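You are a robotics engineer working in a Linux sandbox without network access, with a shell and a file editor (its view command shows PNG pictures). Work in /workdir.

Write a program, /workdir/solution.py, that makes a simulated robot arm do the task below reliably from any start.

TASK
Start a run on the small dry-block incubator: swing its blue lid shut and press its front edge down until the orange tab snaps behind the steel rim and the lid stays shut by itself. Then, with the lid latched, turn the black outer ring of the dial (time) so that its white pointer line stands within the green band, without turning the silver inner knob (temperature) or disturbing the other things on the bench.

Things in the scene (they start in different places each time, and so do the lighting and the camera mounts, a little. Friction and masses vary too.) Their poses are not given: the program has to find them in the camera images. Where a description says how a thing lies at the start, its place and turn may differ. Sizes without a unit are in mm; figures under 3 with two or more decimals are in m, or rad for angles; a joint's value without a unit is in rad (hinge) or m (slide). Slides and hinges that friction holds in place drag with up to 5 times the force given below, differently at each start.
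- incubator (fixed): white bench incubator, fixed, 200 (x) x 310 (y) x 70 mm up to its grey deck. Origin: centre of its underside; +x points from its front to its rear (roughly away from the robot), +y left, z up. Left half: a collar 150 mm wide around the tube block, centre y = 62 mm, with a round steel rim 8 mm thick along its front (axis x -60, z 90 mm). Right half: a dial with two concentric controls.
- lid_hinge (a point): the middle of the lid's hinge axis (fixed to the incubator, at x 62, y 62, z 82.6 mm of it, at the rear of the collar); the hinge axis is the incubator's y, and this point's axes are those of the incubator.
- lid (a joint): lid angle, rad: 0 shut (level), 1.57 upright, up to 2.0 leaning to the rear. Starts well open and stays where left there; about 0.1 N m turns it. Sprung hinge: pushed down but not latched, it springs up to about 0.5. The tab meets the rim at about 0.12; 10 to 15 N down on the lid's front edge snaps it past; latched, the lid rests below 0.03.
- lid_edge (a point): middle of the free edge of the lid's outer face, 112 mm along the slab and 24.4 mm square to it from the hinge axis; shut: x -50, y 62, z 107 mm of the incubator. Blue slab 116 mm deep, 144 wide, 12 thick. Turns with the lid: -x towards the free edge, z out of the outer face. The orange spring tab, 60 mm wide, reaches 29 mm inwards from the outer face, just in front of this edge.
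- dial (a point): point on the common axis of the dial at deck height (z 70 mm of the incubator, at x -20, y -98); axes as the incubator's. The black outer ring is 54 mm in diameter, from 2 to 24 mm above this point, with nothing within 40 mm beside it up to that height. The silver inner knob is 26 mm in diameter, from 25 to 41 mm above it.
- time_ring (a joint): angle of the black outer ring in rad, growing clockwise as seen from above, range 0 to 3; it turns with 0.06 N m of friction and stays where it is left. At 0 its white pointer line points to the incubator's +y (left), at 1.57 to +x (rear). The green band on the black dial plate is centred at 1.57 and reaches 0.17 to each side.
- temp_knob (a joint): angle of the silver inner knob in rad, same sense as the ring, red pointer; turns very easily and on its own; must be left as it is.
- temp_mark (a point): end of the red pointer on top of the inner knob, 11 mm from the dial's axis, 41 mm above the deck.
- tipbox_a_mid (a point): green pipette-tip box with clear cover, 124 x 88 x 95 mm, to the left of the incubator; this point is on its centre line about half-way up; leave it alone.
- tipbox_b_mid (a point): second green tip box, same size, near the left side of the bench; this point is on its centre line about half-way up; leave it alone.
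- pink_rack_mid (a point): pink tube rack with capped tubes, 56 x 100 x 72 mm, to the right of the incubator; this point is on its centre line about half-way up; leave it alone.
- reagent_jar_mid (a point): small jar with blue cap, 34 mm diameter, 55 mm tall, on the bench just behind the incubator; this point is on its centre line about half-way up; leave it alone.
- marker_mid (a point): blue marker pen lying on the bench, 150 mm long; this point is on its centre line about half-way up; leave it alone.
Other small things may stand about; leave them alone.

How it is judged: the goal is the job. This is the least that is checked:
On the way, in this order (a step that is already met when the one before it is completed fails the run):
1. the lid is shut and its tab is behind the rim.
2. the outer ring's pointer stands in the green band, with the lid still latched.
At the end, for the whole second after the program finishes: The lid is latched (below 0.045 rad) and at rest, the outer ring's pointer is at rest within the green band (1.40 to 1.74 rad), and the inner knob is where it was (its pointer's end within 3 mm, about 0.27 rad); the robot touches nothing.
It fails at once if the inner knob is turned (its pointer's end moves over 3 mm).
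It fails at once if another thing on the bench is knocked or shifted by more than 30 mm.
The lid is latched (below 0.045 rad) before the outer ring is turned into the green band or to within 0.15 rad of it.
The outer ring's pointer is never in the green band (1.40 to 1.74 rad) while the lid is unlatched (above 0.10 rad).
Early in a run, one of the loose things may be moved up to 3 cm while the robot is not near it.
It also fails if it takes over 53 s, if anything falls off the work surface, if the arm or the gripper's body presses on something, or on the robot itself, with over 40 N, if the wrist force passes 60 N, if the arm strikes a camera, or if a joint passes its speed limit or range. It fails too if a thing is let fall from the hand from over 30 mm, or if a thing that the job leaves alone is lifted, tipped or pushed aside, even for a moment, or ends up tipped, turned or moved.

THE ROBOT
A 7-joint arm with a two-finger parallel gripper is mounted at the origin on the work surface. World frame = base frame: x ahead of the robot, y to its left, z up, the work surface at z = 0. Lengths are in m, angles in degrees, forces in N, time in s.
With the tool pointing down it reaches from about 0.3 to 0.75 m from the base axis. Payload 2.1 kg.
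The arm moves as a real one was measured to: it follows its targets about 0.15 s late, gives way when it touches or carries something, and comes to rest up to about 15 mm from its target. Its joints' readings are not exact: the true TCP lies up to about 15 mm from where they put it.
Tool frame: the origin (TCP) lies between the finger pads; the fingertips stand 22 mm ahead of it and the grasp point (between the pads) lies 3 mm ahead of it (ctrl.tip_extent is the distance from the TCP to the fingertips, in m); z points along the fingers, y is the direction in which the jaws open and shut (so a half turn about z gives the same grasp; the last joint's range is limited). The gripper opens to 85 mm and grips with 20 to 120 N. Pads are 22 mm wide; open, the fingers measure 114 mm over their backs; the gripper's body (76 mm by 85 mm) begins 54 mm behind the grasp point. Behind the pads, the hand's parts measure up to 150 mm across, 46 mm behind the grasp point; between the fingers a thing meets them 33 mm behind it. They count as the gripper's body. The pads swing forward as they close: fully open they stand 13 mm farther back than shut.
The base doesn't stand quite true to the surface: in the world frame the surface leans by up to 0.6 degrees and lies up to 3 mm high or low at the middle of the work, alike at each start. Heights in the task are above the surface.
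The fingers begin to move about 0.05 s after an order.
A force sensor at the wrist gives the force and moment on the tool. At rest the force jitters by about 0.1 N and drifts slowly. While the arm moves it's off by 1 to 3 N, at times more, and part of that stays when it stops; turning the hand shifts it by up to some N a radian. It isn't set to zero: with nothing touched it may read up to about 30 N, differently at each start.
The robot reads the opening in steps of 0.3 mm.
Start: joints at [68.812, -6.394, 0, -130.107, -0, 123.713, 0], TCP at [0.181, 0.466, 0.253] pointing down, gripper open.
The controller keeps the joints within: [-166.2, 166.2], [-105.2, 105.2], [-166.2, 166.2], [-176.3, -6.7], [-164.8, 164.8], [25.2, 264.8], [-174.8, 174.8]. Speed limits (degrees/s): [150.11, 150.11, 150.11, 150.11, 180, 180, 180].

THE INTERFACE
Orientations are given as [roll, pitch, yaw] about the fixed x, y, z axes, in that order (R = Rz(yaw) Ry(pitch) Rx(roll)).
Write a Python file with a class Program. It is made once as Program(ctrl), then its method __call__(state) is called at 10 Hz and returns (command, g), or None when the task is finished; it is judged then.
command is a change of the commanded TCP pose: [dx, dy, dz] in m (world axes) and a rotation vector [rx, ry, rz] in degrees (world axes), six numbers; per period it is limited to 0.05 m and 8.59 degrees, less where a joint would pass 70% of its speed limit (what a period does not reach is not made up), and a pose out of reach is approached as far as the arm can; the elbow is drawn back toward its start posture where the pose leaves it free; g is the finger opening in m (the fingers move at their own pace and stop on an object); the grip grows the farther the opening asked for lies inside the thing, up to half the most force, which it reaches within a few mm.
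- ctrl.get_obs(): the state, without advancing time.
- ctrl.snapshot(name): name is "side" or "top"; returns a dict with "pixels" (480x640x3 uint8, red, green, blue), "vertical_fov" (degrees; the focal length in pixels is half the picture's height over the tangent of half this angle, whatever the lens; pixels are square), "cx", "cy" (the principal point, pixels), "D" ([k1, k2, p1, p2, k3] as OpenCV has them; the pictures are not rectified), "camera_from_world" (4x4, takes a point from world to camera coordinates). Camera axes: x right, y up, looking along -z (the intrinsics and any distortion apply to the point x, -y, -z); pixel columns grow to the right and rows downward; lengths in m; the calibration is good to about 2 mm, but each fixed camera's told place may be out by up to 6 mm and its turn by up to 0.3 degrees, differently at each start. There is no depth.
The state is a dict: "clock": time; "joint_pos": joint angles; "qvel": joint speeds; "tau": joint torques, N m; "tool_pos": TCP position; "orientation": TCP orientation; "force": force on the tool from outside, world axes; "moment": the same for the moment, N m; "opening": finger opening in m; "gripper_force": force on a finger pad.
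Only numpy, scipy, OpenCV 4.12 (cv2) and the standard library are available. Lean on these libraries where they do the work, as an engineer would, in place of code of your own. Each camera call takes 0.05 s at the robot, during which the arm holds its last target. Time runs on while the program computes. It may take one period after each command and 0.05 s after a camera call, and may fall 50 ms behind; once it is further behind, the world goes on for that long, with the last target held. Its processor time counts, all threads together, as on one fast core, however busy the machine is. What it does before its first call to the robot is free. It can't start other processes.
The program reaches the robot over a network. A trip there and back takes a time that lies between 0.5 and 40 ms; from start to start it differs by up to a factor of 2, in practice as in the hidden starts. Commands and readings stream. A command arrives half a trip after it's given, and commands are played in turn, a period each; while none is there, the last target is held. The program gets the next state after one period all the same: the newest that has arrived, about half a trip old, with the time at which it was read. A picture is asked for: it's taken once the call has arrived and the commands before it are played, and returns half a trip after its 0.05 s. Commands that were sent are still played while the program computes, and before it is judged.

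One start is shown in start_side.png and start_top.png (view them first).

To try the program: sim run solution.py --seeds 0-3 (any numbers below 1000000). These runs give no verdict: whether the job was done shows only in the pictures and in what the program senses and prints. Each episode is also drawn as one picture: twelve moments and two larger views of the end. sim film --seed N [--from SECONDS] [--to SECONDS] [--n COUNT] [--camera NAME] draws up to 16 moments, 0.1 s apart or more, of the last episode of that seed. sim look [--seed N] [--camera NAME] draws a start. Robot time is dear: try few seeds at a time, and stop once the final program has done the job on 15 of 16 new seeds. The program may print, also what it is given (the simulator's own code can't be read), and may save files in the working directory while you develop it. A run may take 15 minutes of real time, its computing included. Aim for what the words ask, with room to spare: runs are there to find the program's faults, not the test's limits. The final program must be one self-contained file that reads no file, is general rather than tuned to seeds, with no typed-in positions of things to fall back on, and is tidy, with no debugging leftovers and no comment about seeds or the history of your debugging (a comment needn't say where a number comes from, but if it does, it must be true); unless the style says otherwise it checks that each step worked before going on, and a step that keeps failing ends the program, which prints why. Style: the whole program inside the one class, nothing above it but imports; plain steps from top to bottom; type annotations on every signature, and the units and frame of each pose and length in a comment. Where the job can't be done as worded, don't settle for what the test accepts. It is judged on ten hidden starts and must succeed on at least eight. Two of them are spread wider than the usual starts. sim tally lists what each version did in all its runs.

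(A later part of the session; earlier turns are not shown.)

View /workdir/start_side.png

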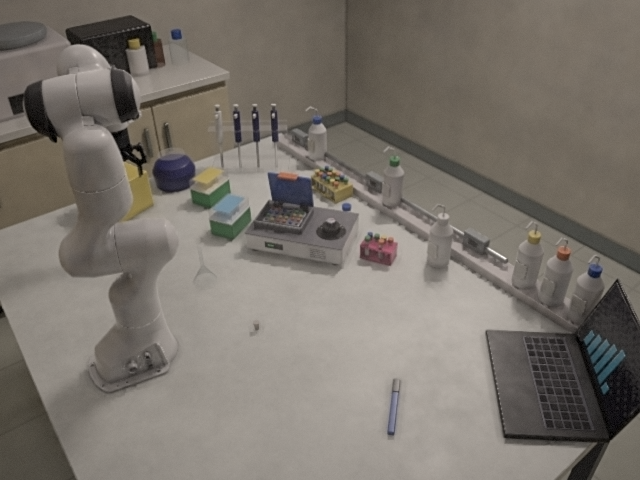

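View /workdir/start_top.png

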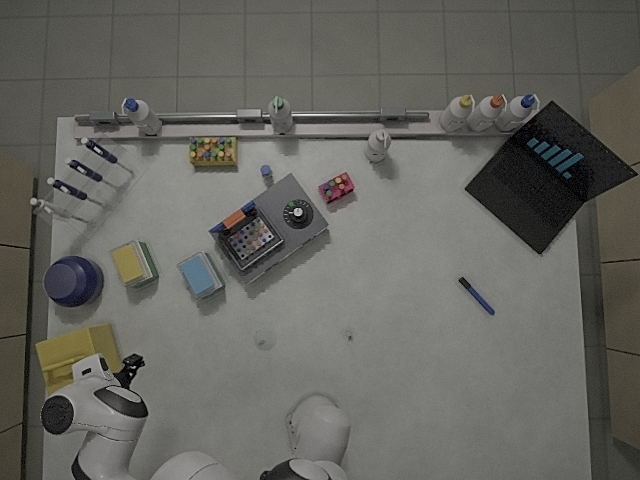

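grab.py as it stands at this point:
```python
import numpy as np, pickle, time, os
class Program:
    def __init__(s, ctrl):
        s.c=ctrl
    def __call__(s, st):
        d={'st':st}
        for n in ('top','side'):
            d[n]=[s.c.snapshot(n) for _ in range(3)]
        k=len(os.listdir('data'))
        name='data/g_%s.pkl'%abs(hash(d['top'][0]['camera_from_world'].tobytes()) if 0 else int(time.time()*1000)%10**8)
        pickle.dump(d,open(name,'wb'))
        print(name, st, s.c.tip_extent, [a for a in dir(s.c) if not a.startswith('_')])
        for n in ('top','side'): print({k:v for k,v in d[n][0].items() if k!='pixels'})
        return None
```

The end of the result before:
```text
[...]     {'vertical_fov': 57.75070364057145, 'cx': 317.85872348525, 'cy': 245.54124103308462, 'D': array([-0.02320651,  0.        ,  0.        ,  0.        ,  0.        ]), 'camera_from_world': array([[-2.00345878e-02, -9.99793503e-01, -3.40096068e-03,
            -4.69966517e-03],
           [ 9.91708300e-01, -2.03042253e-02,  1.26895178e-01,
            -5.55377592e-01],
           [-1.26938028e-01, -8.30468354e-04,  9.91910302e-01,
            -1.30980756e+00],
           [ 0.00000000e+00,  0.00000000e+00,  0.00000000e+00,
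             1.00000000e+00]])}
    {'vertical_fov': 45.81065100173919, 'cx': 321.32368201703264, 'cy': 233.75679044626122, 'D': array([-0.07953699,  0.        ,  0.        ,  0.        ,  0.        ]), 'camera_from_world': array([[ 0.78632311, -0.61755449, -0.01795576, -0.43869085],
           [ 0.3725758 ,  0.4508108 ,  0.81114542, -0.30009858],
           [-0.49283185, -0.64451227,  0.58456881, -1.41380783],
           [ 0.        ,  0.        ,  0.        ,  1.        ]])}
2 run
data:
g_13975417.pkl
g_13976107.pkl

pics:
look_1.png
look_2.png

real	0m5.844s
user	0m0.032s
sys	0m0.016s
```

```bash
cd /workdir; sim run grab.py --seeds 2-13 | grep -E "^seed|data/" | cut -c1-40; cat > /tmp/m.py <<'E'
import pickle,glob,cv2,numpy as np
fs=sorted(glob.glob('data/g_*.pkl'))
T=[];S=[]
for f in fs:
    d=pickle.load(open(f,'rb'))
    T.append(d['top'][0]['pixels'][110:350,130:430,::-1]);S.append(d['side'][0]['pixels'][120:330,170:450,::-1])
    print(f, np.std(d['top'][0]['pixels'].astype(float)-d['top'][1]['pixels'])/1.41)
for n,L in(('T',T),('S',S)):
    while len(L)%4: L.append(L[0]*0)
    cv2.imwrite(f'/tmp/{n}.png',cv2.resize(np.vstack([np.hstack(L[i:i+4]) for i in range(0,len(L),4)]),None,fx=1.5,fy=1.5,interpolation=cv2.INTER_CUBIC))
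E
python3 /tmp/m.py
```

View /tmp/T.png

View /tmp/S.png

```text
seed 2: ran (1.62 s)
    data/g_13988084.pkl {'clock': 0.0, '
seed 3: ran (1.62 s)
    data/g_13989698.pkl {'clock': 0.0, '
seed 4: ran (1.62 s)
    data/g_13989716.pkl {'clock': 0.0, '
seed 5: ran (1.62 s)
    data/g_13990338.pkl {'clock': 0.0, '
seed 6: ran (1.62 s)
    data/g_13995303.pkl {'clock': 0.0, '
seed 7: ran (1.61 s)
    data/g_13997494.pkl {'clock': 0.0, '
seed 8: ran (1.62 s)
    data/g_13997407.pkl {'clock': 0.0, '
seed 9: ran (1.62 s)
    data/g_13997931.pkl {'clock': 0.0, '
seed 10: ran (1.62 s)
    data/g_14002714.pkl {'clock': 0.0, '
seed 11: ran (1.62 s)
    data/g_14004388.pkl {'clock': 0.0, '
seed 12: ran (1.62 s)
    data/g_14004428.pkl {'clock': 0.0, '
seed 13: ran (1.62 s)
    data/g_14005127.pkl {'clock': 0.0, '
data/g_13975417.pkl 2.6319394786103962
data/g_13976107.pkl 2.6367790983228887
data/g_13988084.pkl 2.7837687007129217
data/g_13989698.pkl 2.7176141534788556
data/g_13989716.pkl 2.5976247338975216
data/g_13990338.pkl 2.8127338855453288
data/g_13995303.pkl 2.622759913237885
data/g_13997407.pkl 2.919266559424366
data/g_13997494.pkl 2.7241968102795537
data/g_13997931.pkl 2.688730001035306
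data/g_14002714.pkl 2.5942293159548964
data/g_14004388.pkl 2.797944074975199
data/g_14004428.pkl 2.6888801421446904
data/g_14005127.pkl 2.756281630027529
```

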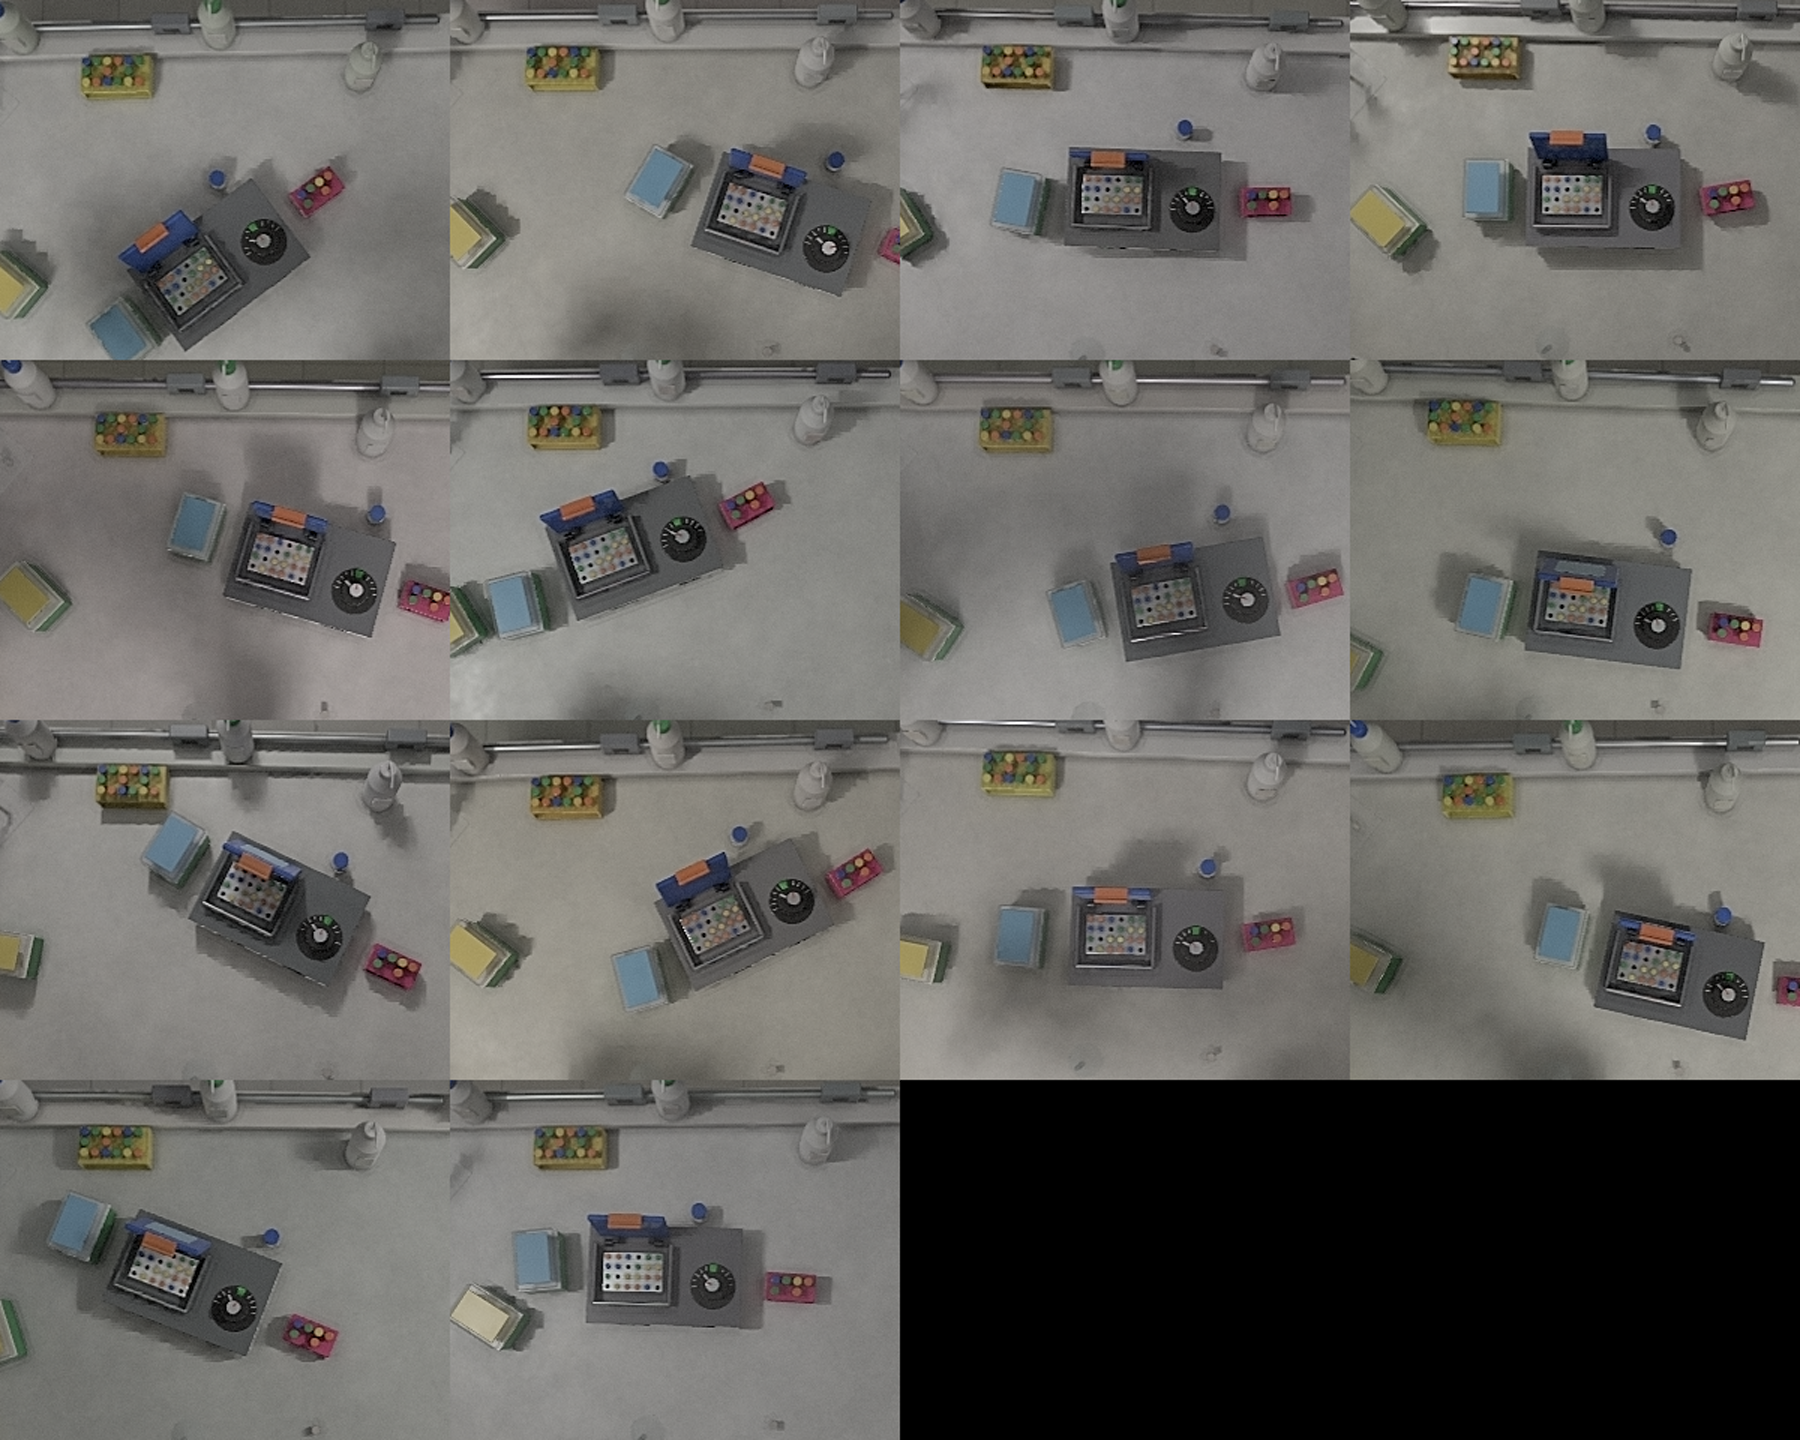

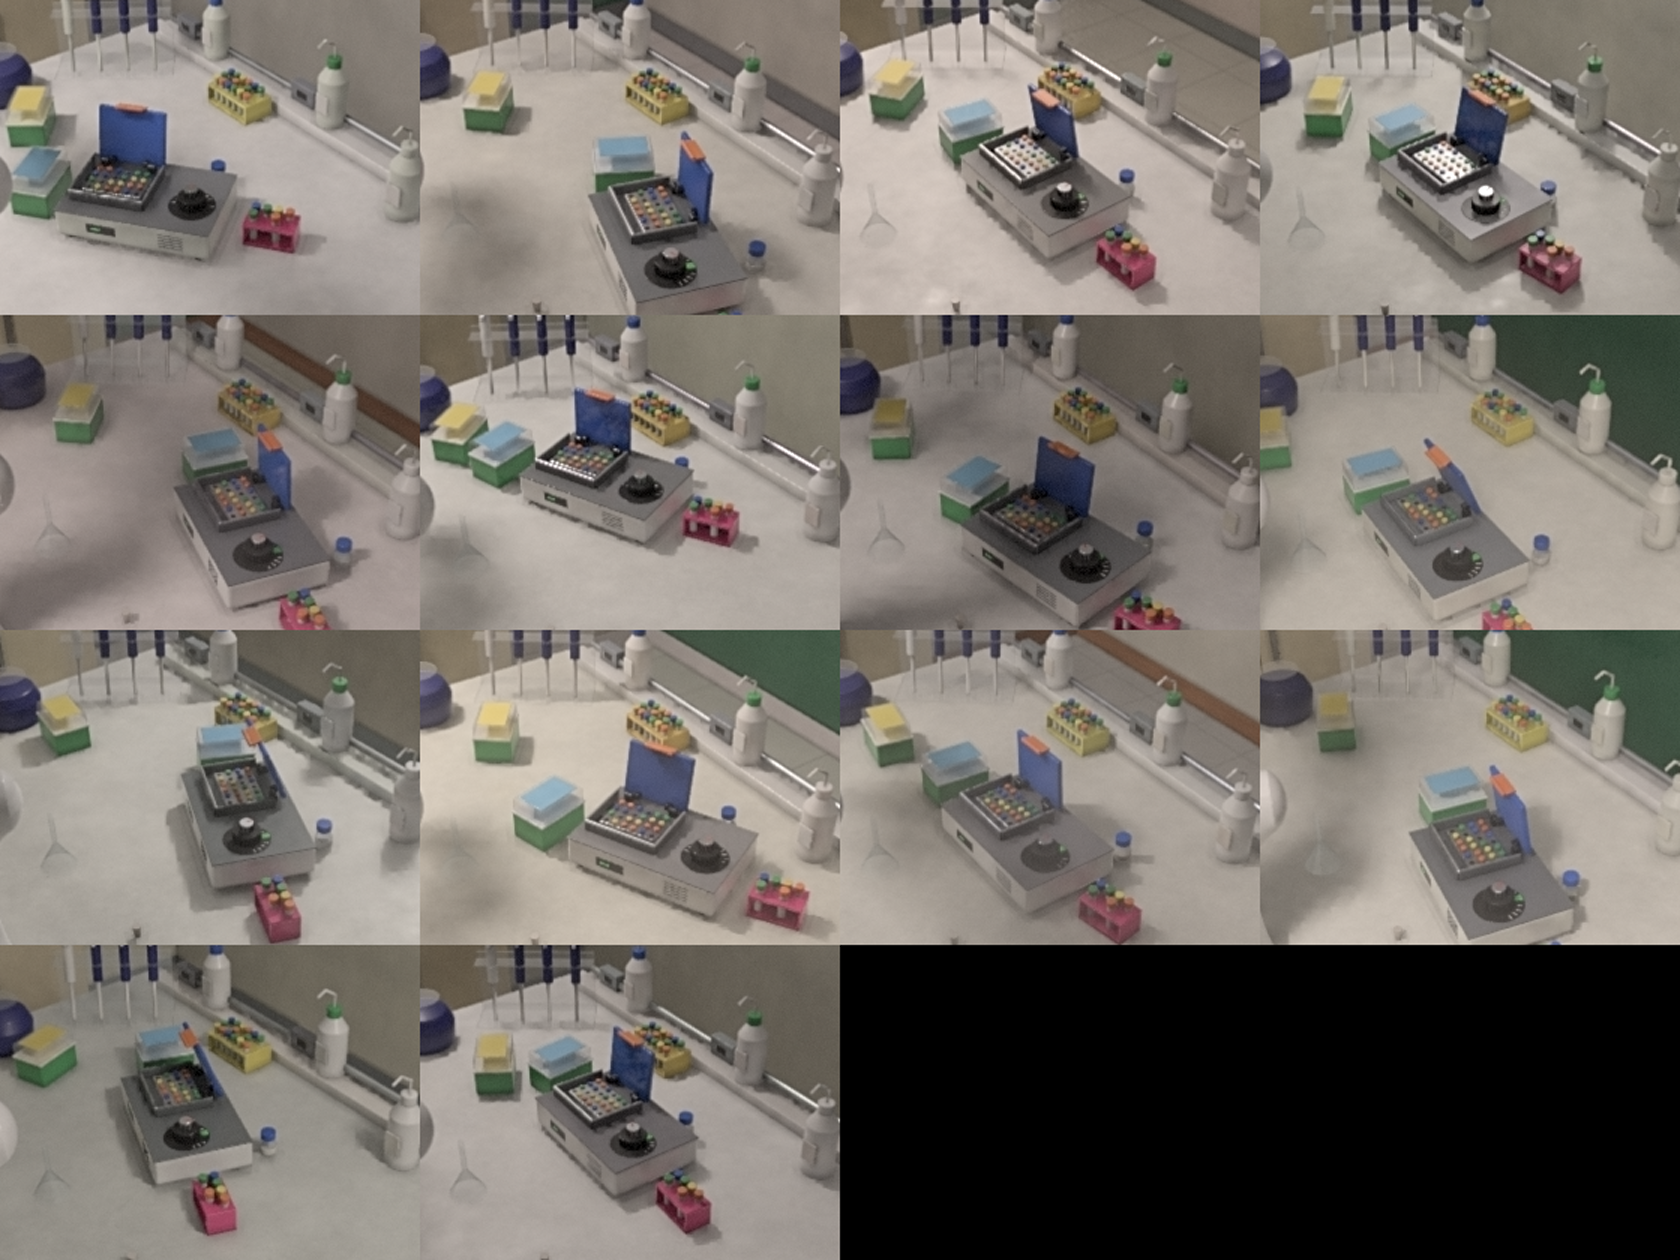

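```bash
cd /workdir; cat > vis.py <<'E'
import pickle,glob,cv2,numpy as np
def project(cam,P):
    T=cam['camera_from_world']; p=P@T[:3,:3].T+T[:3,3]
    x=p[...,0]/-p[...,2]; y=p[...,1]/p[...,2]
    f=240/np.tan(np.radians(cam['vertical_fov'])/2); r=x*x+y*y; k=1+cam['D'][0]*r
    return np.stack([cam['cx']+f*x*k,cam['cy']+f*y*k],-1).astype(np.float32)
def samp(cam,im,P):
    return cv2.remap(im,project(cam,P),None,cv2.INTER_CUBIC)
if __name__=='__main__':
    L=[]
    for f in sorted(glob.glob('data/g_*.pkl')):
        d=pickle.load(open(f,'rb')); cam=d['top'][0]
        im=np.mean([c['pixels'] for c in d['top']],0).astype(np.float32)
        X,Y=np.meshgrid(np.arange(.2,.9,.002),np.arange(-.5,.5,.002),indexing='ij')
        R=samp(cam,im,np.stack([X,Y,X*0+.07],-1)); g=np.log(R.mean(-1).clip(0)+10)
        r=np.hypot(*np.mgrid[-30:31,-30:31])*.002
        a=(r>.02)&(r<.042); b=(r>.048)&(r<.056); c=r<.011
        s1=cv2.filter2D(g,-1,b/b.sum()-a/a.sum()); s2=cv2.filter2D(g,-1,c/c.sum()-a/a.sum())
        s=np.minimum(s1,s2); i=np.unravel_index(s.argmax(),s.shape)
        m=s.copy(); m[np.hypot(X-X[i],Y-Y[i])<.05]=0
        print(f,X[i],Y[i],s[i],m.max(), -cam['camera_from_world'][:3,:3].T@cam['camera_from_world'][:3,3])
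        u,v=np.meshgrid(np.arange(.06,-.06,-.0003),np.arange(.06,-.06,-.0003),indexing='ij')
        L.append(samp(cam,im,np.stack([u+X[i],v+Y[i],u*0+.07],-1))[...,::-1].clip(0,255)*1.3)
    while len(L)%4: L.append(L[0]*0)
    cv2.imwrite('/tmp/T.png',np.vstack([np.hstack(L[i:i+4]) for i in range(0,len(L),4)]))
E
python3 vis.py
```

View /tmp/T.png

```text
data/g_13975417.pkl 0.47400000000000025 0.022000000000000464 0.6855248 0.2781003 [ 0.38441402 -0.01706296  1.36967037]
data/g_13976107.pkl 0.46400000000000025 -0.21399999999999975 0.6482863 0.35165617 [ 0.40202249 -0.02763973  1.34869868]
data/g_13988084.pkl 0.5440000000000003 -0.0499999999999996 0.79649967 0.44716483 [ 3.95817410e-01 -1.06580707e-04  1.37503201e+00]
data/g_13989698.pkl 0.5240000000000002 -0.0459999999999996 0.8268951 0.3023906 [ 0.40884253 -0.01690464  1.37600923]
data/g_13989716.pkl 0.5020000000000002 -0.1539999999999997 0.6770363 0.32778496 [ 0.38545356 -0.03016518  1.37306697]
data/g_13990338.pkl 0.5940000000000003 0.0680000000000005 0.76500726 0.30930465 [ 0.39441077 -0.00522165  1.36077833]
data/g_13995303.pkl 0.48400000000000026 -0.1579999999999997 0.45288372 0.19735557 [ 0.42156531 -0.03121896  1.36332485]
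data/g_13997407.pkl 0.4300000000000002 -0.08799999999999963 0.83207 0.23592052 [ 0.41638663 -0.00859987  1.3657    ]
data/g_13997494.pkl 0.5240000000000002 -0.07999999999999963 0.6715891 0.31719008 [ 0.38128826 -0.02649325  1.35367308]
data/g_13997931.pkl 0.6060000000000003 -0.14599999999999969 0.80143446 0.29743242 [ 0.39475696 -0.01775762  1.37441296]
data/g_14002714.pkl 0.48000000000000026 -0.06199999999999961 0.5599734 0.24649729 [ 0.42117019 -0.02677835  1.38013539]
data/g_14004388.pkl 0.4060000000000002 -0.19399999999999973 0.68873674 0.34050557 [ 0.3913241  -0.02520352  1.38026038]
data/g_14004428.pkl 0.5000000000000002 0.0680000000000005 0.72100425 0.38684708 [ 0.40403496 -0.01044861  1.36294727]
data/g_14005127.pkl 0.5440000000000003 0.020000000000000462 0.4921399 0.2695562 [ 0.41866859 -0.01992021  1.37647618]
[ WARN:0@1.048] global loadsave.cpp:1063 imwrite_ Unsupported depth image for selected encoder is fallbacked to CV_8U.
```

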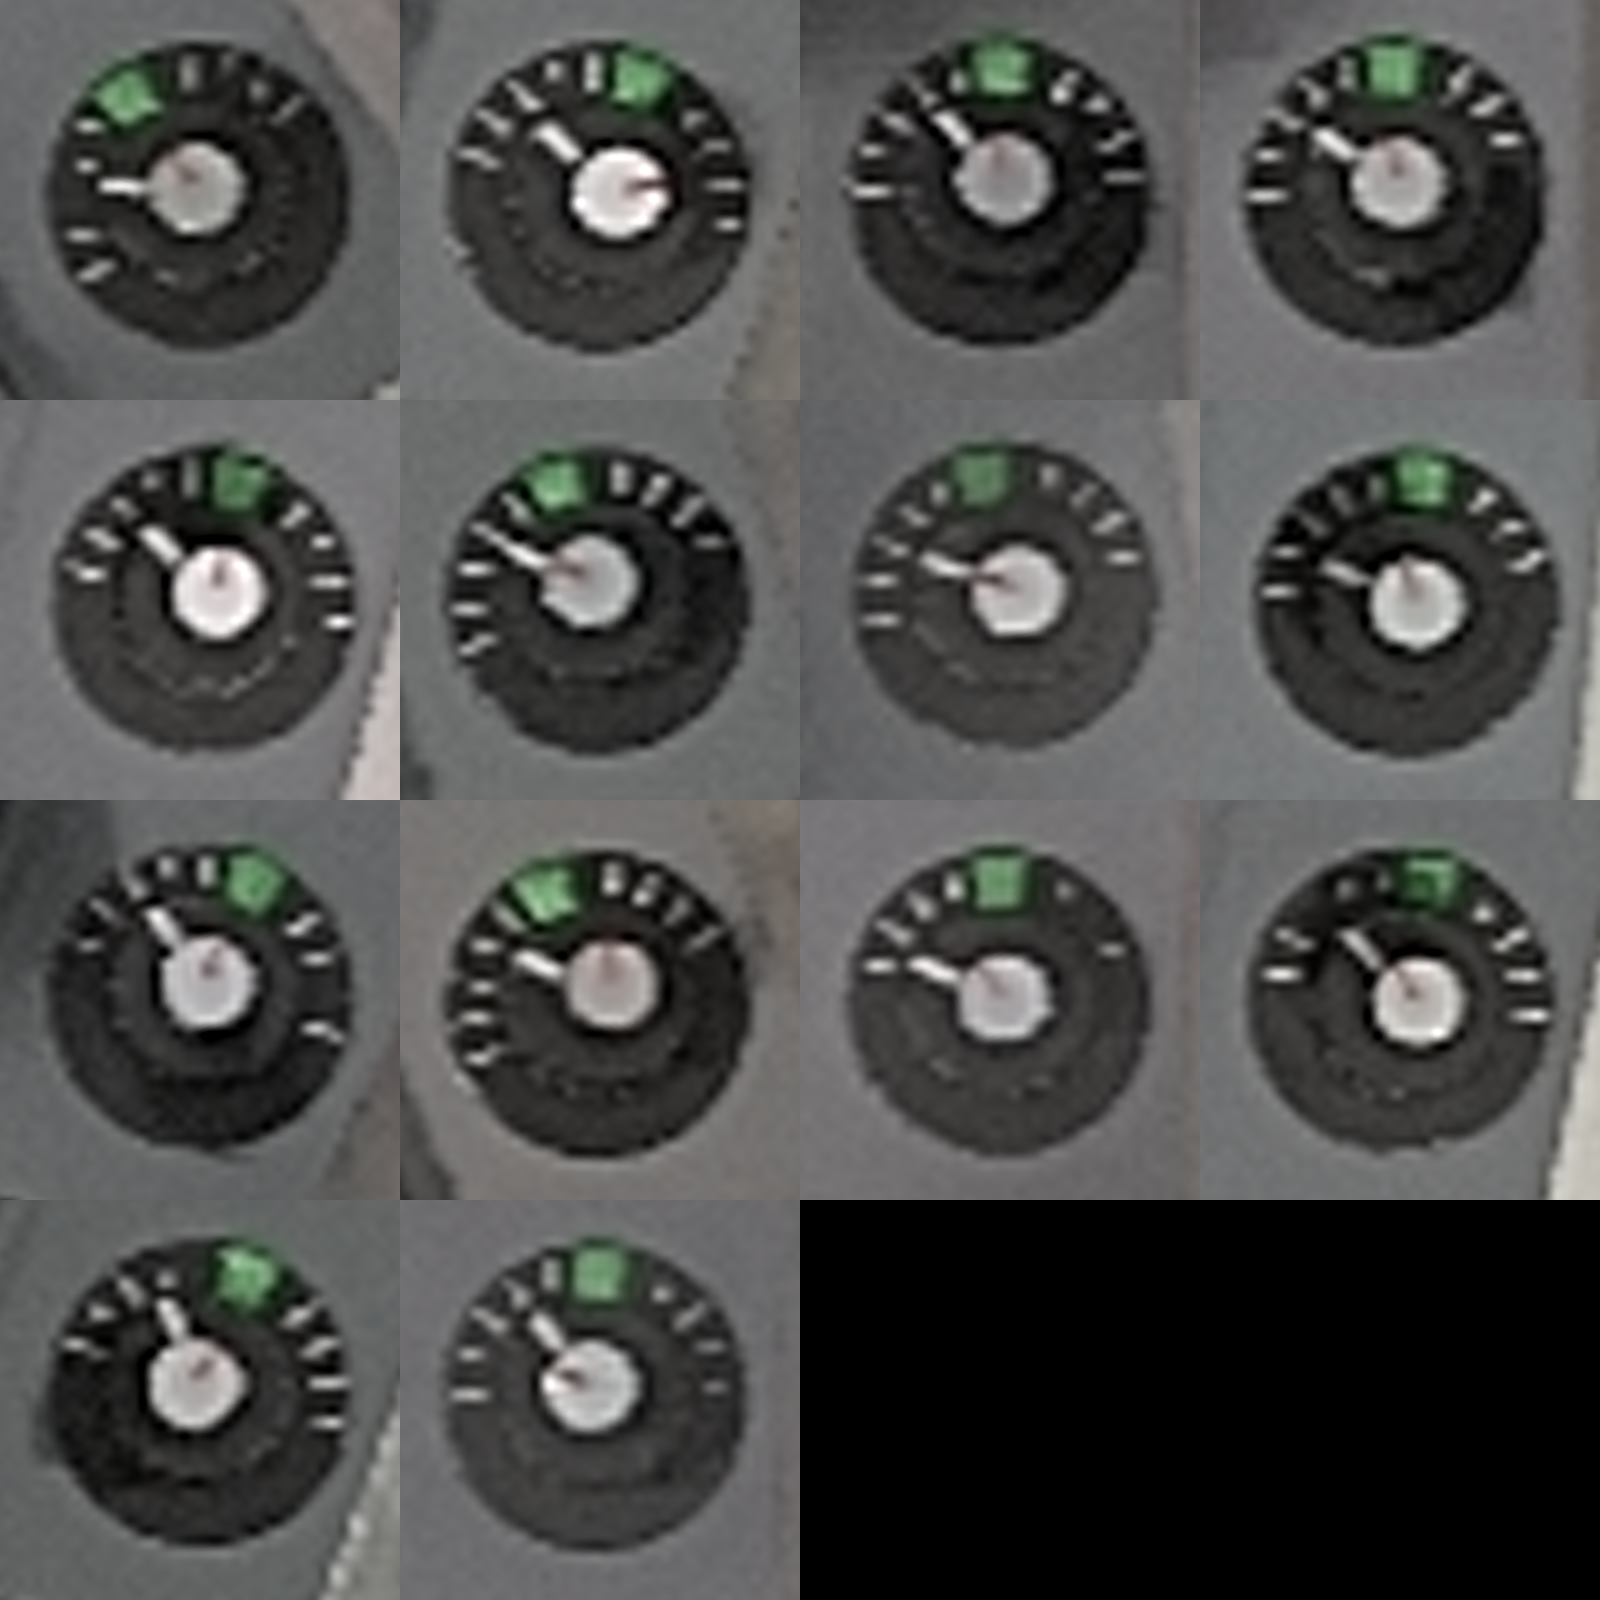

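```bash
cd /workdir; cat > vision_part.py <<'E'
    # ------------------------------------------------------------------ vision

    def picture(self, name: str, count: int) -> dict:
        """A snapshot whose pixels are the mean of several, which lowers the noise."""
        shots = [self.ctrl.snapshot(name) for _ in range(count)]
        return {**shots[0], "pixels": np.mean([s["pixels"] for s in shots], axis=0, dtype=np.float32)}

    @staticmethod
    def colours(shot: dict, points: np.ndarray) -> np.ndarray:
        """RGB seen at a grid of points (rows x columns x 3, m, world frame)."""
        pose = shot["camera_from_world"]
        p = points @ pose[:3, :3].T + pose[:3, 3]
        x, y = -p[..., 0] / p[..., 2], p[..., 1] / p[..., 2]
        k1, k2, p1, p2, k3 = shot["D"]
        r2 = x * x + y * y
        radial = 1 + r2 * (k1 + r2 * (k2 + r2 * k3))
        focal = shot["pixels"].shape[0] / 2 / np.tan(np.radians(shot["vertical_fov"]) / 2)
        u = shot["cx"] + focal * (x * radial + 2 * p1 * x * y + p2 * (r2 + 2 * x * x))
        v = shot["cy"] + focal * (y * radial + 2 * p2 * x * y + p1 * (r2 + 2 * y * y))
        return cv2.remap(shot["pixels"], u.astype(np.float32), v.astype(np.float32), cv2.INTER_LINEAR)

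    @staticmethod
    def polar(centre: np.ndarray, bearings: np.ndarray, radii: np.ndarray) -> np.ndarray:
        """Level grid (bearing x radius x 3, m, world frame) about a centre; bearings in rad."""
        rays = np.stack([np.cos(bearings), np.sin(bearings), 0 * bearings], axis=-1)
        return centre + rays[:, None] * radii[:, None]

    @staticmethod
    def tint(rgb: np.ndarray, channel: int) -> np.ndarray:
        """How far one channel stands above the two others, as a share of the brightness."""
        others = np.delete(rgb, channel, axis=-1).max(axis=-1)
        return (rgb[..., channel] - others) / (rgb.max(axis=-1) + 20)

    def find_dial(self, top: dict) -> tuple[np.ndarray, float] | None:
        """Dial point (m, world frame) and bearing of the green band (rad, world frame)."""
        cell = 0.002  # m
        x, y = np.meshgrid(np.arange(0.2, 0.85, cell), np.arange(-0.6, 0.6, cell), indexing="ij")
        grid = np.stack([x, y, np.full_like(x, self.DIAL[2])], axis=-1)
        shade = np.log(self.colours(top, grid).mean(axis=-1) + 10)

        # A dark disc with a bright middle, on a lighter ground.
        r = np.hypot(*np.mgrid[-28:29, -28:29]) * cell
        knob, plate, deck = (cv2.filter2D(shade, -1, m / m.sum())
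                             for m in (r < 0.011, (r > 0.020) & (r < 0.042), (r > 0.048) & (r < 0.056)))
        match = np.minimum(knob, deck) - plate

        bearings = np.radians(np.arange(0, 360, 2.0))
        for _ in range(5):
            centre = grid[np.unravel_index(match.argmax(), match.shape)]
            match[np.hypot(x - centre[0], y - centre[1]) < self.PLATE_RADIUS] = -np.inf
            rgb = self.colours(top, self.polar(centre, bearings, np.linspace(0.034, 0.042, 5)))
            green = ndimage.uniform_filter1d(self.tint(rgb, 1).mean(axis=1), 9, mode="wrap")
            if green.max() > 0.1 and np.median(green) < 0.05 and np.cos(bearings[green.argmax()]) > 0:
                return self.centre_plate(top, centre), float(bearings[green.argmax()])
        return None

    def centre_plate(self, top: dict, centre: np.ndarray) -> np.ndarray:
        """Refine the dial point (m, world frame) by fitting a circle to the plate's outline."""
        bearings = np.radians(np.arange(0, 360, 4.0))
        radii = self.PLATE_RADIUS + np.linspace(-0.005, 0.005, 41)
        for _ in range(2):
            red = self.colours(top, self.polar(centre, bearings, radii))[..., 0]
            rise = ndimage.gaussian_filter1d(red, 4, axis=1, order=1, mode="nearest")
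            edge = radii[rise.argmax(axis=1)]
            fit = optimize.least_squares(
                lambda c: c[0] * np.cos(bearings) + c[1] * np.sin(bearings) + c[2] - edge,
                [0, 0, self.PLATE_RADIUS], loss="cauchy", f_scale=0.0005)
            centre = centre + [fit.x[0], fit.x[1], 0]
        return centre

    def find_yaw(self, top: dict, dial: np.ndarray, guess: float) -> float:
        """Yaw of the incubator (rad, world frame) that lays the deck's outline on the picture's edges."""
        along = np.linspace(0, 1, 50)[:, None, None]
        across = np.linspace(-0.004, 0.004, 17)[None, :, None]  # m
        sides = [((-0.1, -0.15), (-0.1, 0.15), (-1, 0)),        # start, end (m, incubator frame), outward
                 ((-0.095, -0.155), (0.095, -0.155), (0, -1)),
                 ((0.1, -0.15), (0.1, -0.03), (1, 0))]
        strips = np.concatenate([np.add(a, along * np.subtract(b, a)) + across * out for a, b, out in sides])
        strips = np.dstack([strips - self.DIAL[:2], np.zeros(strips.shape[:2])])

        def sharpness(yaw: float) -> float:
            points = dial + strips @ Rotation.from_euler("z", yaw).as_matrix().T
            shade = np.log(self.colours(top, points).mean(axis=-1) + 10)
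            profiles = shade.reshape(len(sides), -1, shade.shape[1]).mean(axis=1)
            return float(np.abs(profiles[:, 4:] - profiles[:, :-4]).max(axis=1).sum())

        return float(max(guess + np.radians(np.arange(-8, 8.1, 0.25)), key=sharpness))

    def read_ring(self, top: dict, dial: np.ndarray) -> float | None:
        """Angle of the time ring (rad, as the task counts it), or None if no pointer shows."""
        angles = np.arange(-0.3, 3.3, 0.01)
        centre = dial + [0, 0, self.RING_HEIGHT]
        points = self.polar(centre, self.yaw + np.pi / 2 - angles, np.linspace(0.019, 0.025, 7))
        white = ndimage.gaussian_filter1d(self.colours(top, points).min(axis=-1).mean(axis=1), 4)
        white -= np.median(white)
        if white.max() < 25:
            return None
        weights = np.clip(white - white.max() / 2, 0, None) * (np.abs(angles - angles[white.argmax()]) < 0.25)
        return float(np.average(angles, weights=weights))

    def read_lid(self, shots: list[dict]) -> float | None:
        """Angle of the lid (rad) that best explains its orange tab and blue slab, or None if unseen."""
        angles = np.arange(0, 2.06, 0.02)
        tab = [(0.116, y, n) for y in np.linspace(-0.026, 0.026, 9) for n in np.linspace(0, 0.022, 5)]
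        slab = [(s, y, 0.018) for y in (-0.066, -0.055, -0.044, 0.044, 0.055, 0.066)
                for s in np.linspace(0.05, 0.108, 7)]
        tab, slab = (np.array([self.to_world(self.on_lid(a, *np.transpose(part))) for a in angles])
                     for part in (tab, slab))
        orange = np.mean([self.tint(self.colours(s, tab), 0).clip(0, 0.35).mean(axis=1) for s in shots], axis=0)
        blue = np.mean([self.tint(self.colours(s, slab), 2).clip(0, 0.25).mean(axis=1) for s in shots], axis=0)
        match = ndimage.gaussian_filter1d(orange + blue, 1, mode="nearest")
        self.dbg = (orange, blue, match)
        return float(angles[match.argmax()]) if match.max() > 0.15 else None

    # ---------------------------------------------------------------- geometry

    def on_lid(self, angle: float, along: ArrayLike, aside: ArrayLike, out: ArrayLike) -> np.ndarray:
        """Points (m, incubator frame) given from the hinge: along the slab, to the left, out of its face."""
        c, s = np.cos(angle), np.sin(angle)
        return self.HINGE + np.stack([-c * along + s * out, aside, s * along + c * out], axis=-1)

    def to_world(self, points: ArrayLike) -> np.ndarray:
        """Incubator frame to world frame as the top camera has it (m)."""
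        return self.dial + Rotation.from_euler("z", self.yaw).apply(points - self.DIAL)
E
cat > tv.py <<'E'
import pickle,glob,cv2,numpy as np,time
from vis import project
from scipy import ndimage,optimize
from scipy.spatial.transform import Rotation
from numpy.typing import ArrayLike
exec('''class P:
    DIAL=np.array([-.02,-.098,.07]);HINGE=np.array([.062,.062,.0826]);PLATE_RADIUS=.046;RING_HEIGHT=.024
'''+open('vision_part.py').read())
L=[]
for f in sorted(glob.glob('data/g_*.pkl')):
    d=pickle.load(open(f,'rb')); p=P()
    top,side=({**d[n][0],'pixels':np.mean([c['pixels'] for c in d[n]],0,dtype=np.float32)} for n in('top','side'))
    t=time.time()
    p.dial,b=p.find_dial(top); p.yaw=p.find_yaw(top,p.dial,b); r=p.read_ring(top,p.dial)
    lt=p.read_lid([top]);m1=p.dbg[2].max();ls=p.read_lid([side]);m2=p.dbg[2].max();l=p.read_lid([top,side])
    print(p.dial.round(4),np.degrees([(b+np.pi)%(2*np.pi)-np.pi,(p.yaw+np.pi)%(2*np.pi)-np.pi]).round(1),round(r,3),np.round([lt,ls,l,m1,m2,time.time()-t],2))
    for cam in(top,side):
        c=project(cam,p.to_world(np.array([0,0,.1]))).astype(int); o=c-[75,65];k=3
        im=cv2.resize(cam['pixels'][o[1]:o[1]+130,o[0]:o[0]+150,::-1].astype(np.uint8),None,fx=k,fy=k,interpolation=cv2.INTER_CUBIC)
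        def ln(P,col):
            cv2.polylines(im,[(((project(cam,p.to_world(np.array(P)))-o+.5)*k-.5)*16).astype(np.int32)],True,col,1,cv2.LINE_AA,4)
        ln([[-.1,-.155,.07],[.1,-.155,.07],[.1,.155,.07],[-.1,.155,.07]],(0,255,255))
        ln(p.on_lid(l,np.array([-.004,.112,.112,-.004]),np.array([-.072,-.072,.072,.072]),np.ones(4)*.0244),(0,255,0))
        ln([p.DIAL+[0,0,.024],p.DIAL+[.04*np.sin(r),.04*np.cos(r),.024]],(0,0,255))
        L.append(im)
for j in(0,1):
    M=L[j::2]
    while len(M)%4: M.append(L[0]*0)
    cv2.imwrite('/tmp/%s.png'%'TS'[j],np.vstack([np.hstack(M[i:i+4]) for i in range(0,len(M),4)]))
E
python3 tv.py
```

View /tmp/T.png

View /tmp/S.png

```text
[0.4755 0.0225 0.07  ] [30.  35.7] 0.675 [1.82 1.68 1.8  0.54 0.3  0.15]
[ 0.4648 -0.2135  0.07  ] [-26.  -18.5] 0.463 [1.62 1.52 1.56 0.52 0.41 0.17]
[ 0.5462 -0.0498  0.07  ] [-8. -1.] 0.828 [1.38 1.36 1.38 0.53 0.34 0.1 ]
[ 0.5261 -0.0446  0.07  ] [8. 0.] 0.588 [1.74 1.7  1.74 0.5  0.4  0.11]
[ 0.5016 -0.1553  0.07  ] [-20.  -15.2] 0.512 [1.5  1.48 1.5  0.54 0.45 0.15]
[0.5937 0.0692 0.07  ] [14.  19.7] 0.802 [1.62 1.62 1.62 0.54 0.46 0.17]
[ 0.4853 -0.1594  0.07  ] [ 8.  10.5] 0.535 [1.68 1.74 1.72 0.47 0.46 0.16]
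[ 0.4292 -0.09    0.07  ] [-4.  -5.7] 0.308 [1.18 1.16 1.18 0.45 0.35 0.15]
[ 0.5252 -0.08    0.07  ] [-18.  -23.8] 0.579 [1.2  1.18 1.18 0.51 0.3  0.15]
[ 0.6046 -0.1452  0.07  ] [20.  24.5] 0.815 [1.76 1.58 1.76 0.54 0.41 0.15]
[ 0.4795 -0.0617  0.07  ] [-2.  0.] 0.402 [1.54 1.5  1.52 0.51 0.36 0.15]
[ 0.4057 -0.1938  0.07  ] [-10.  -12.7] 0.605 [1.4  1.48 1.44 0.54 0.4  0.14]
[0.5023 0.0678 0.07  ] [-14.  -20.7] 0.872 [1.22 1.12 1.16 0.51 0.38 0.16]
[0.5448 0.0217 0.07  ] [-2.  -2.2] 0.875 [1.66 1.56 1.64 0.45 0.43 0.15]
```

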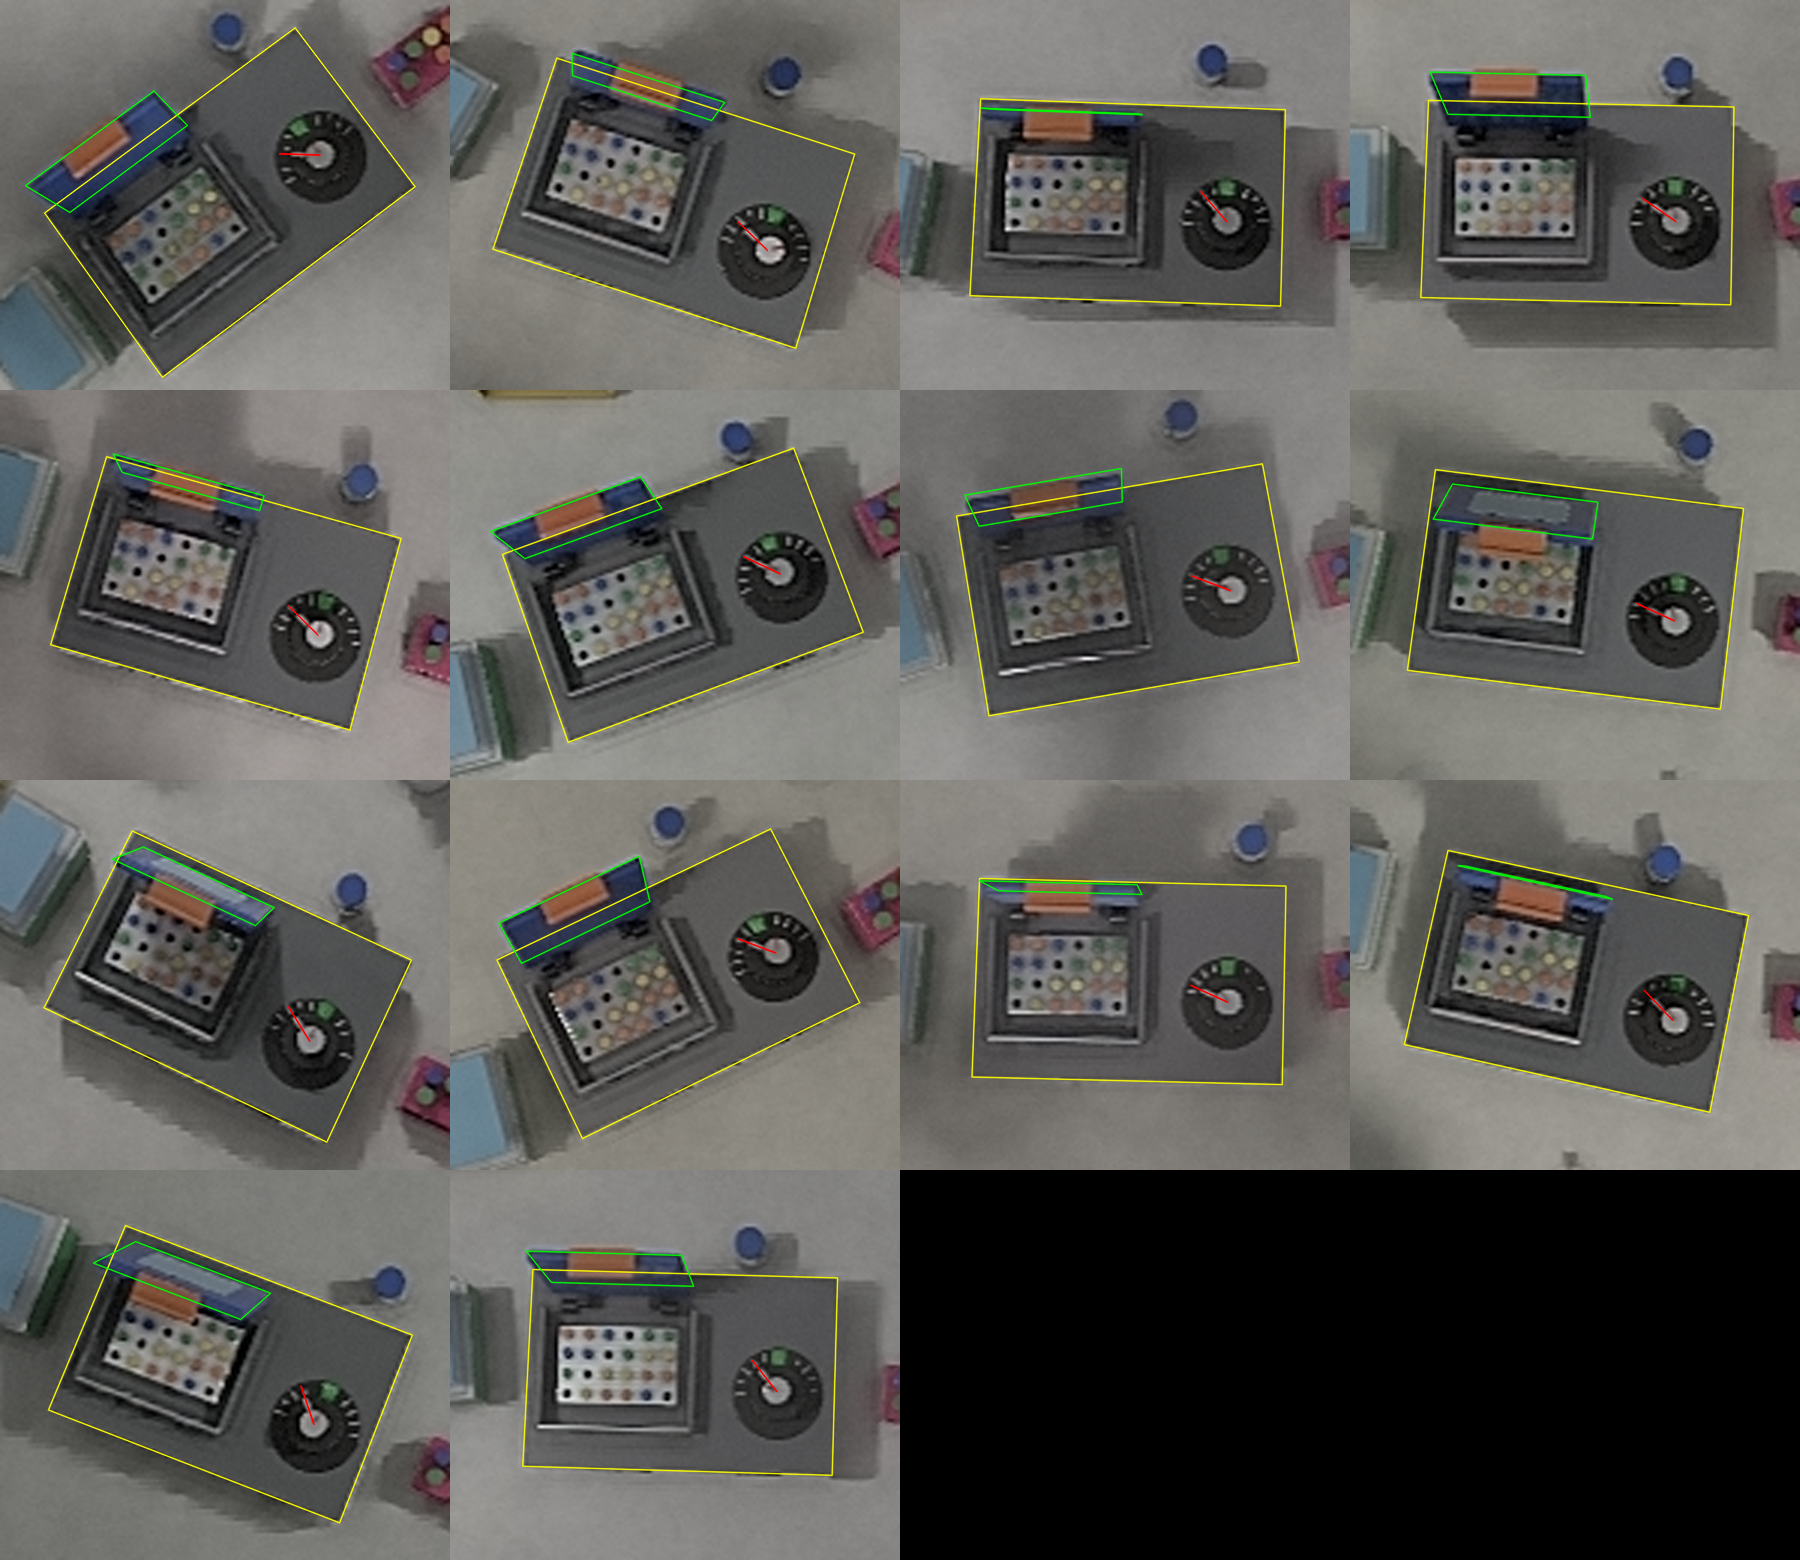

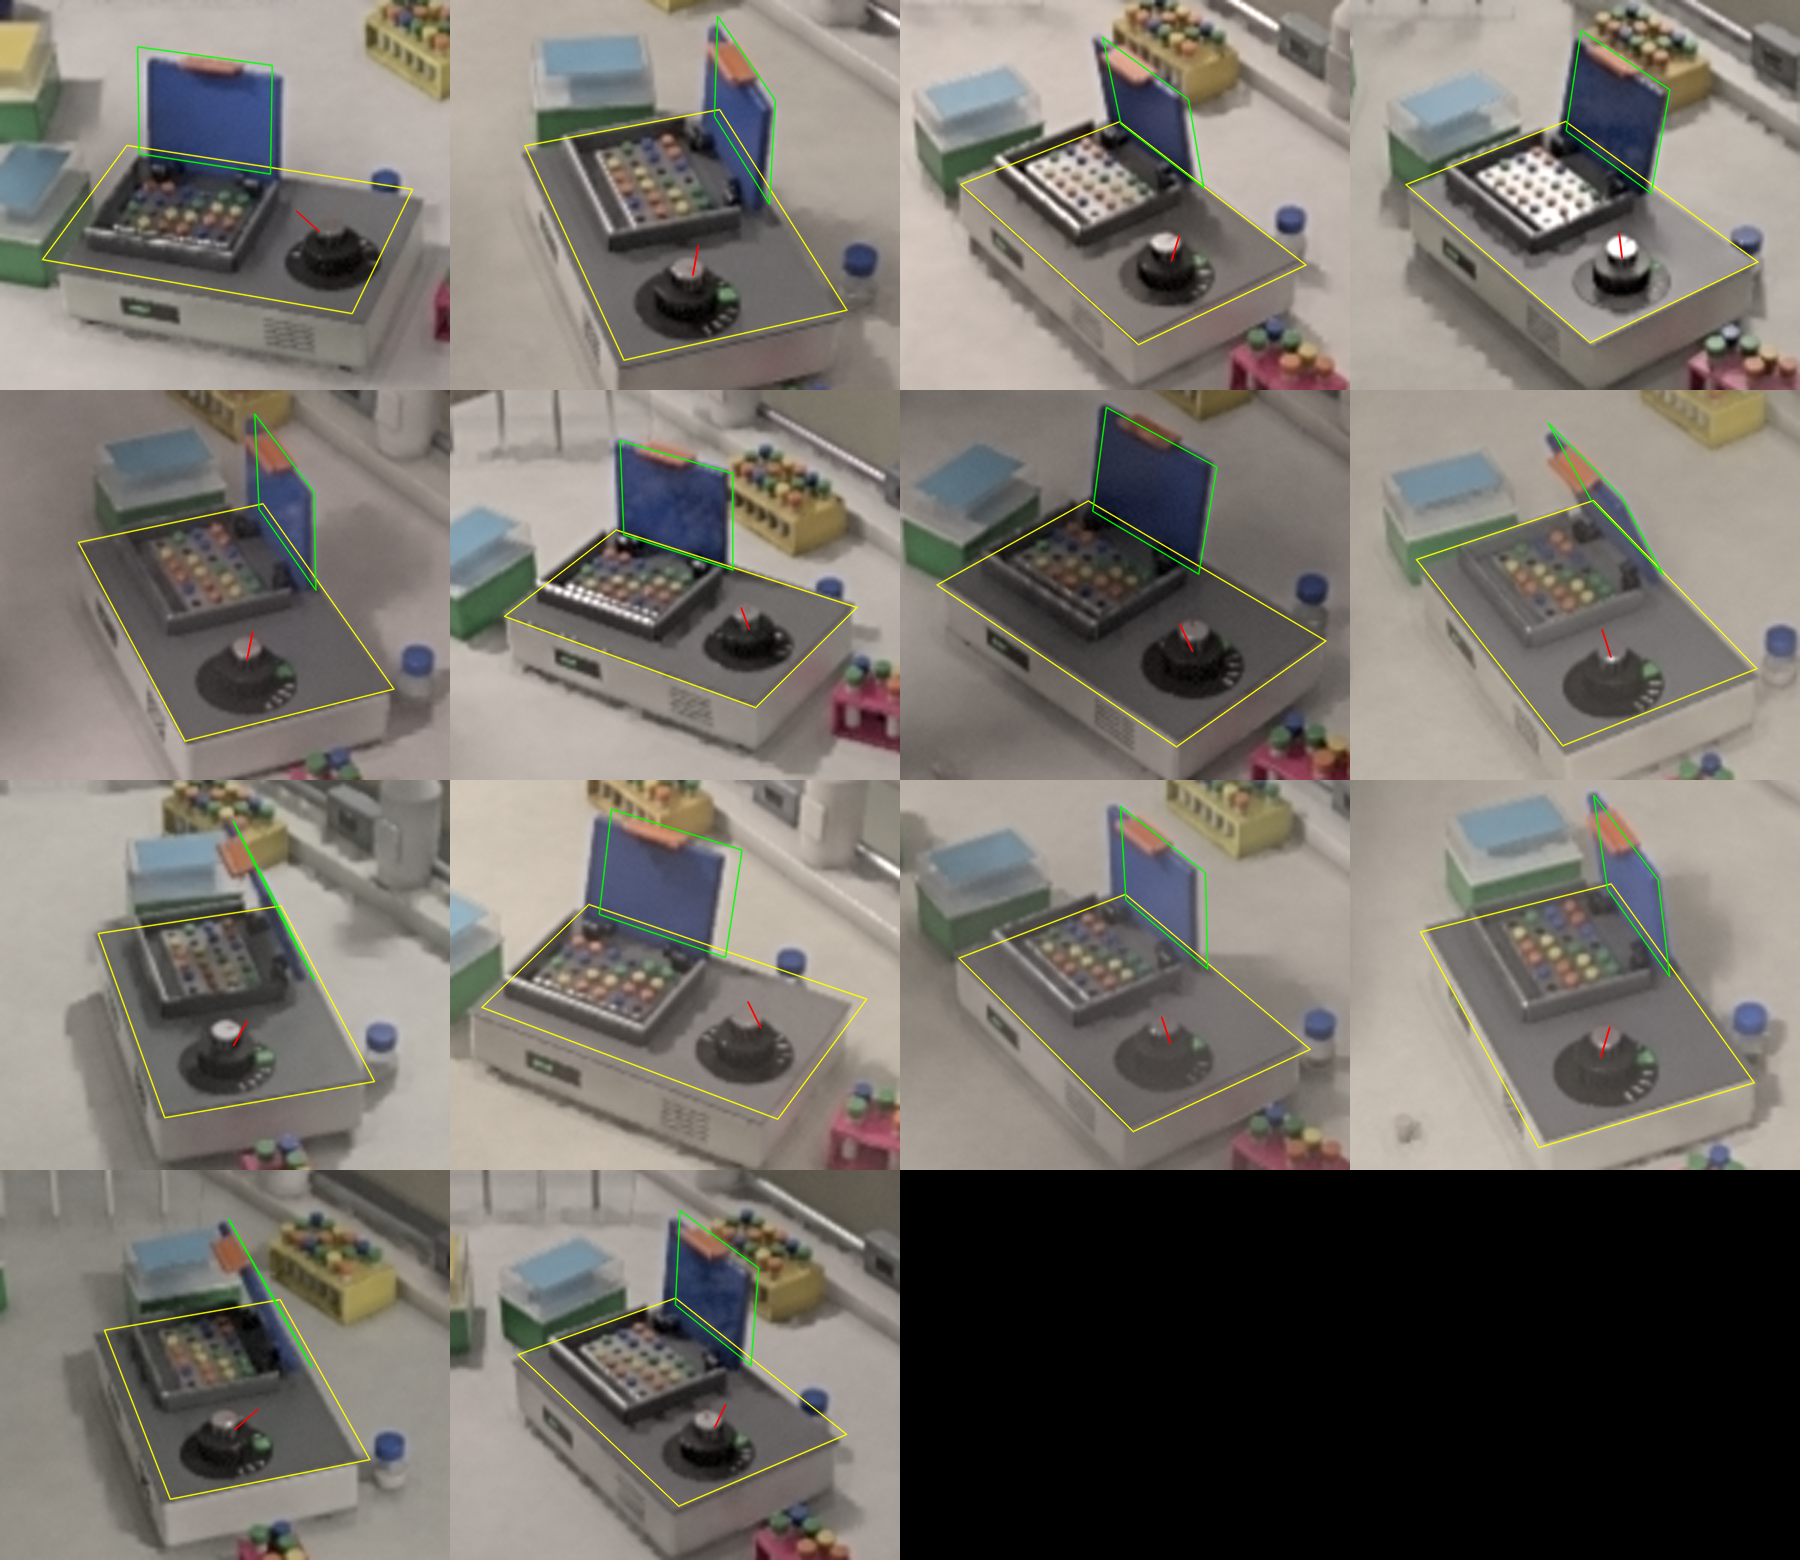

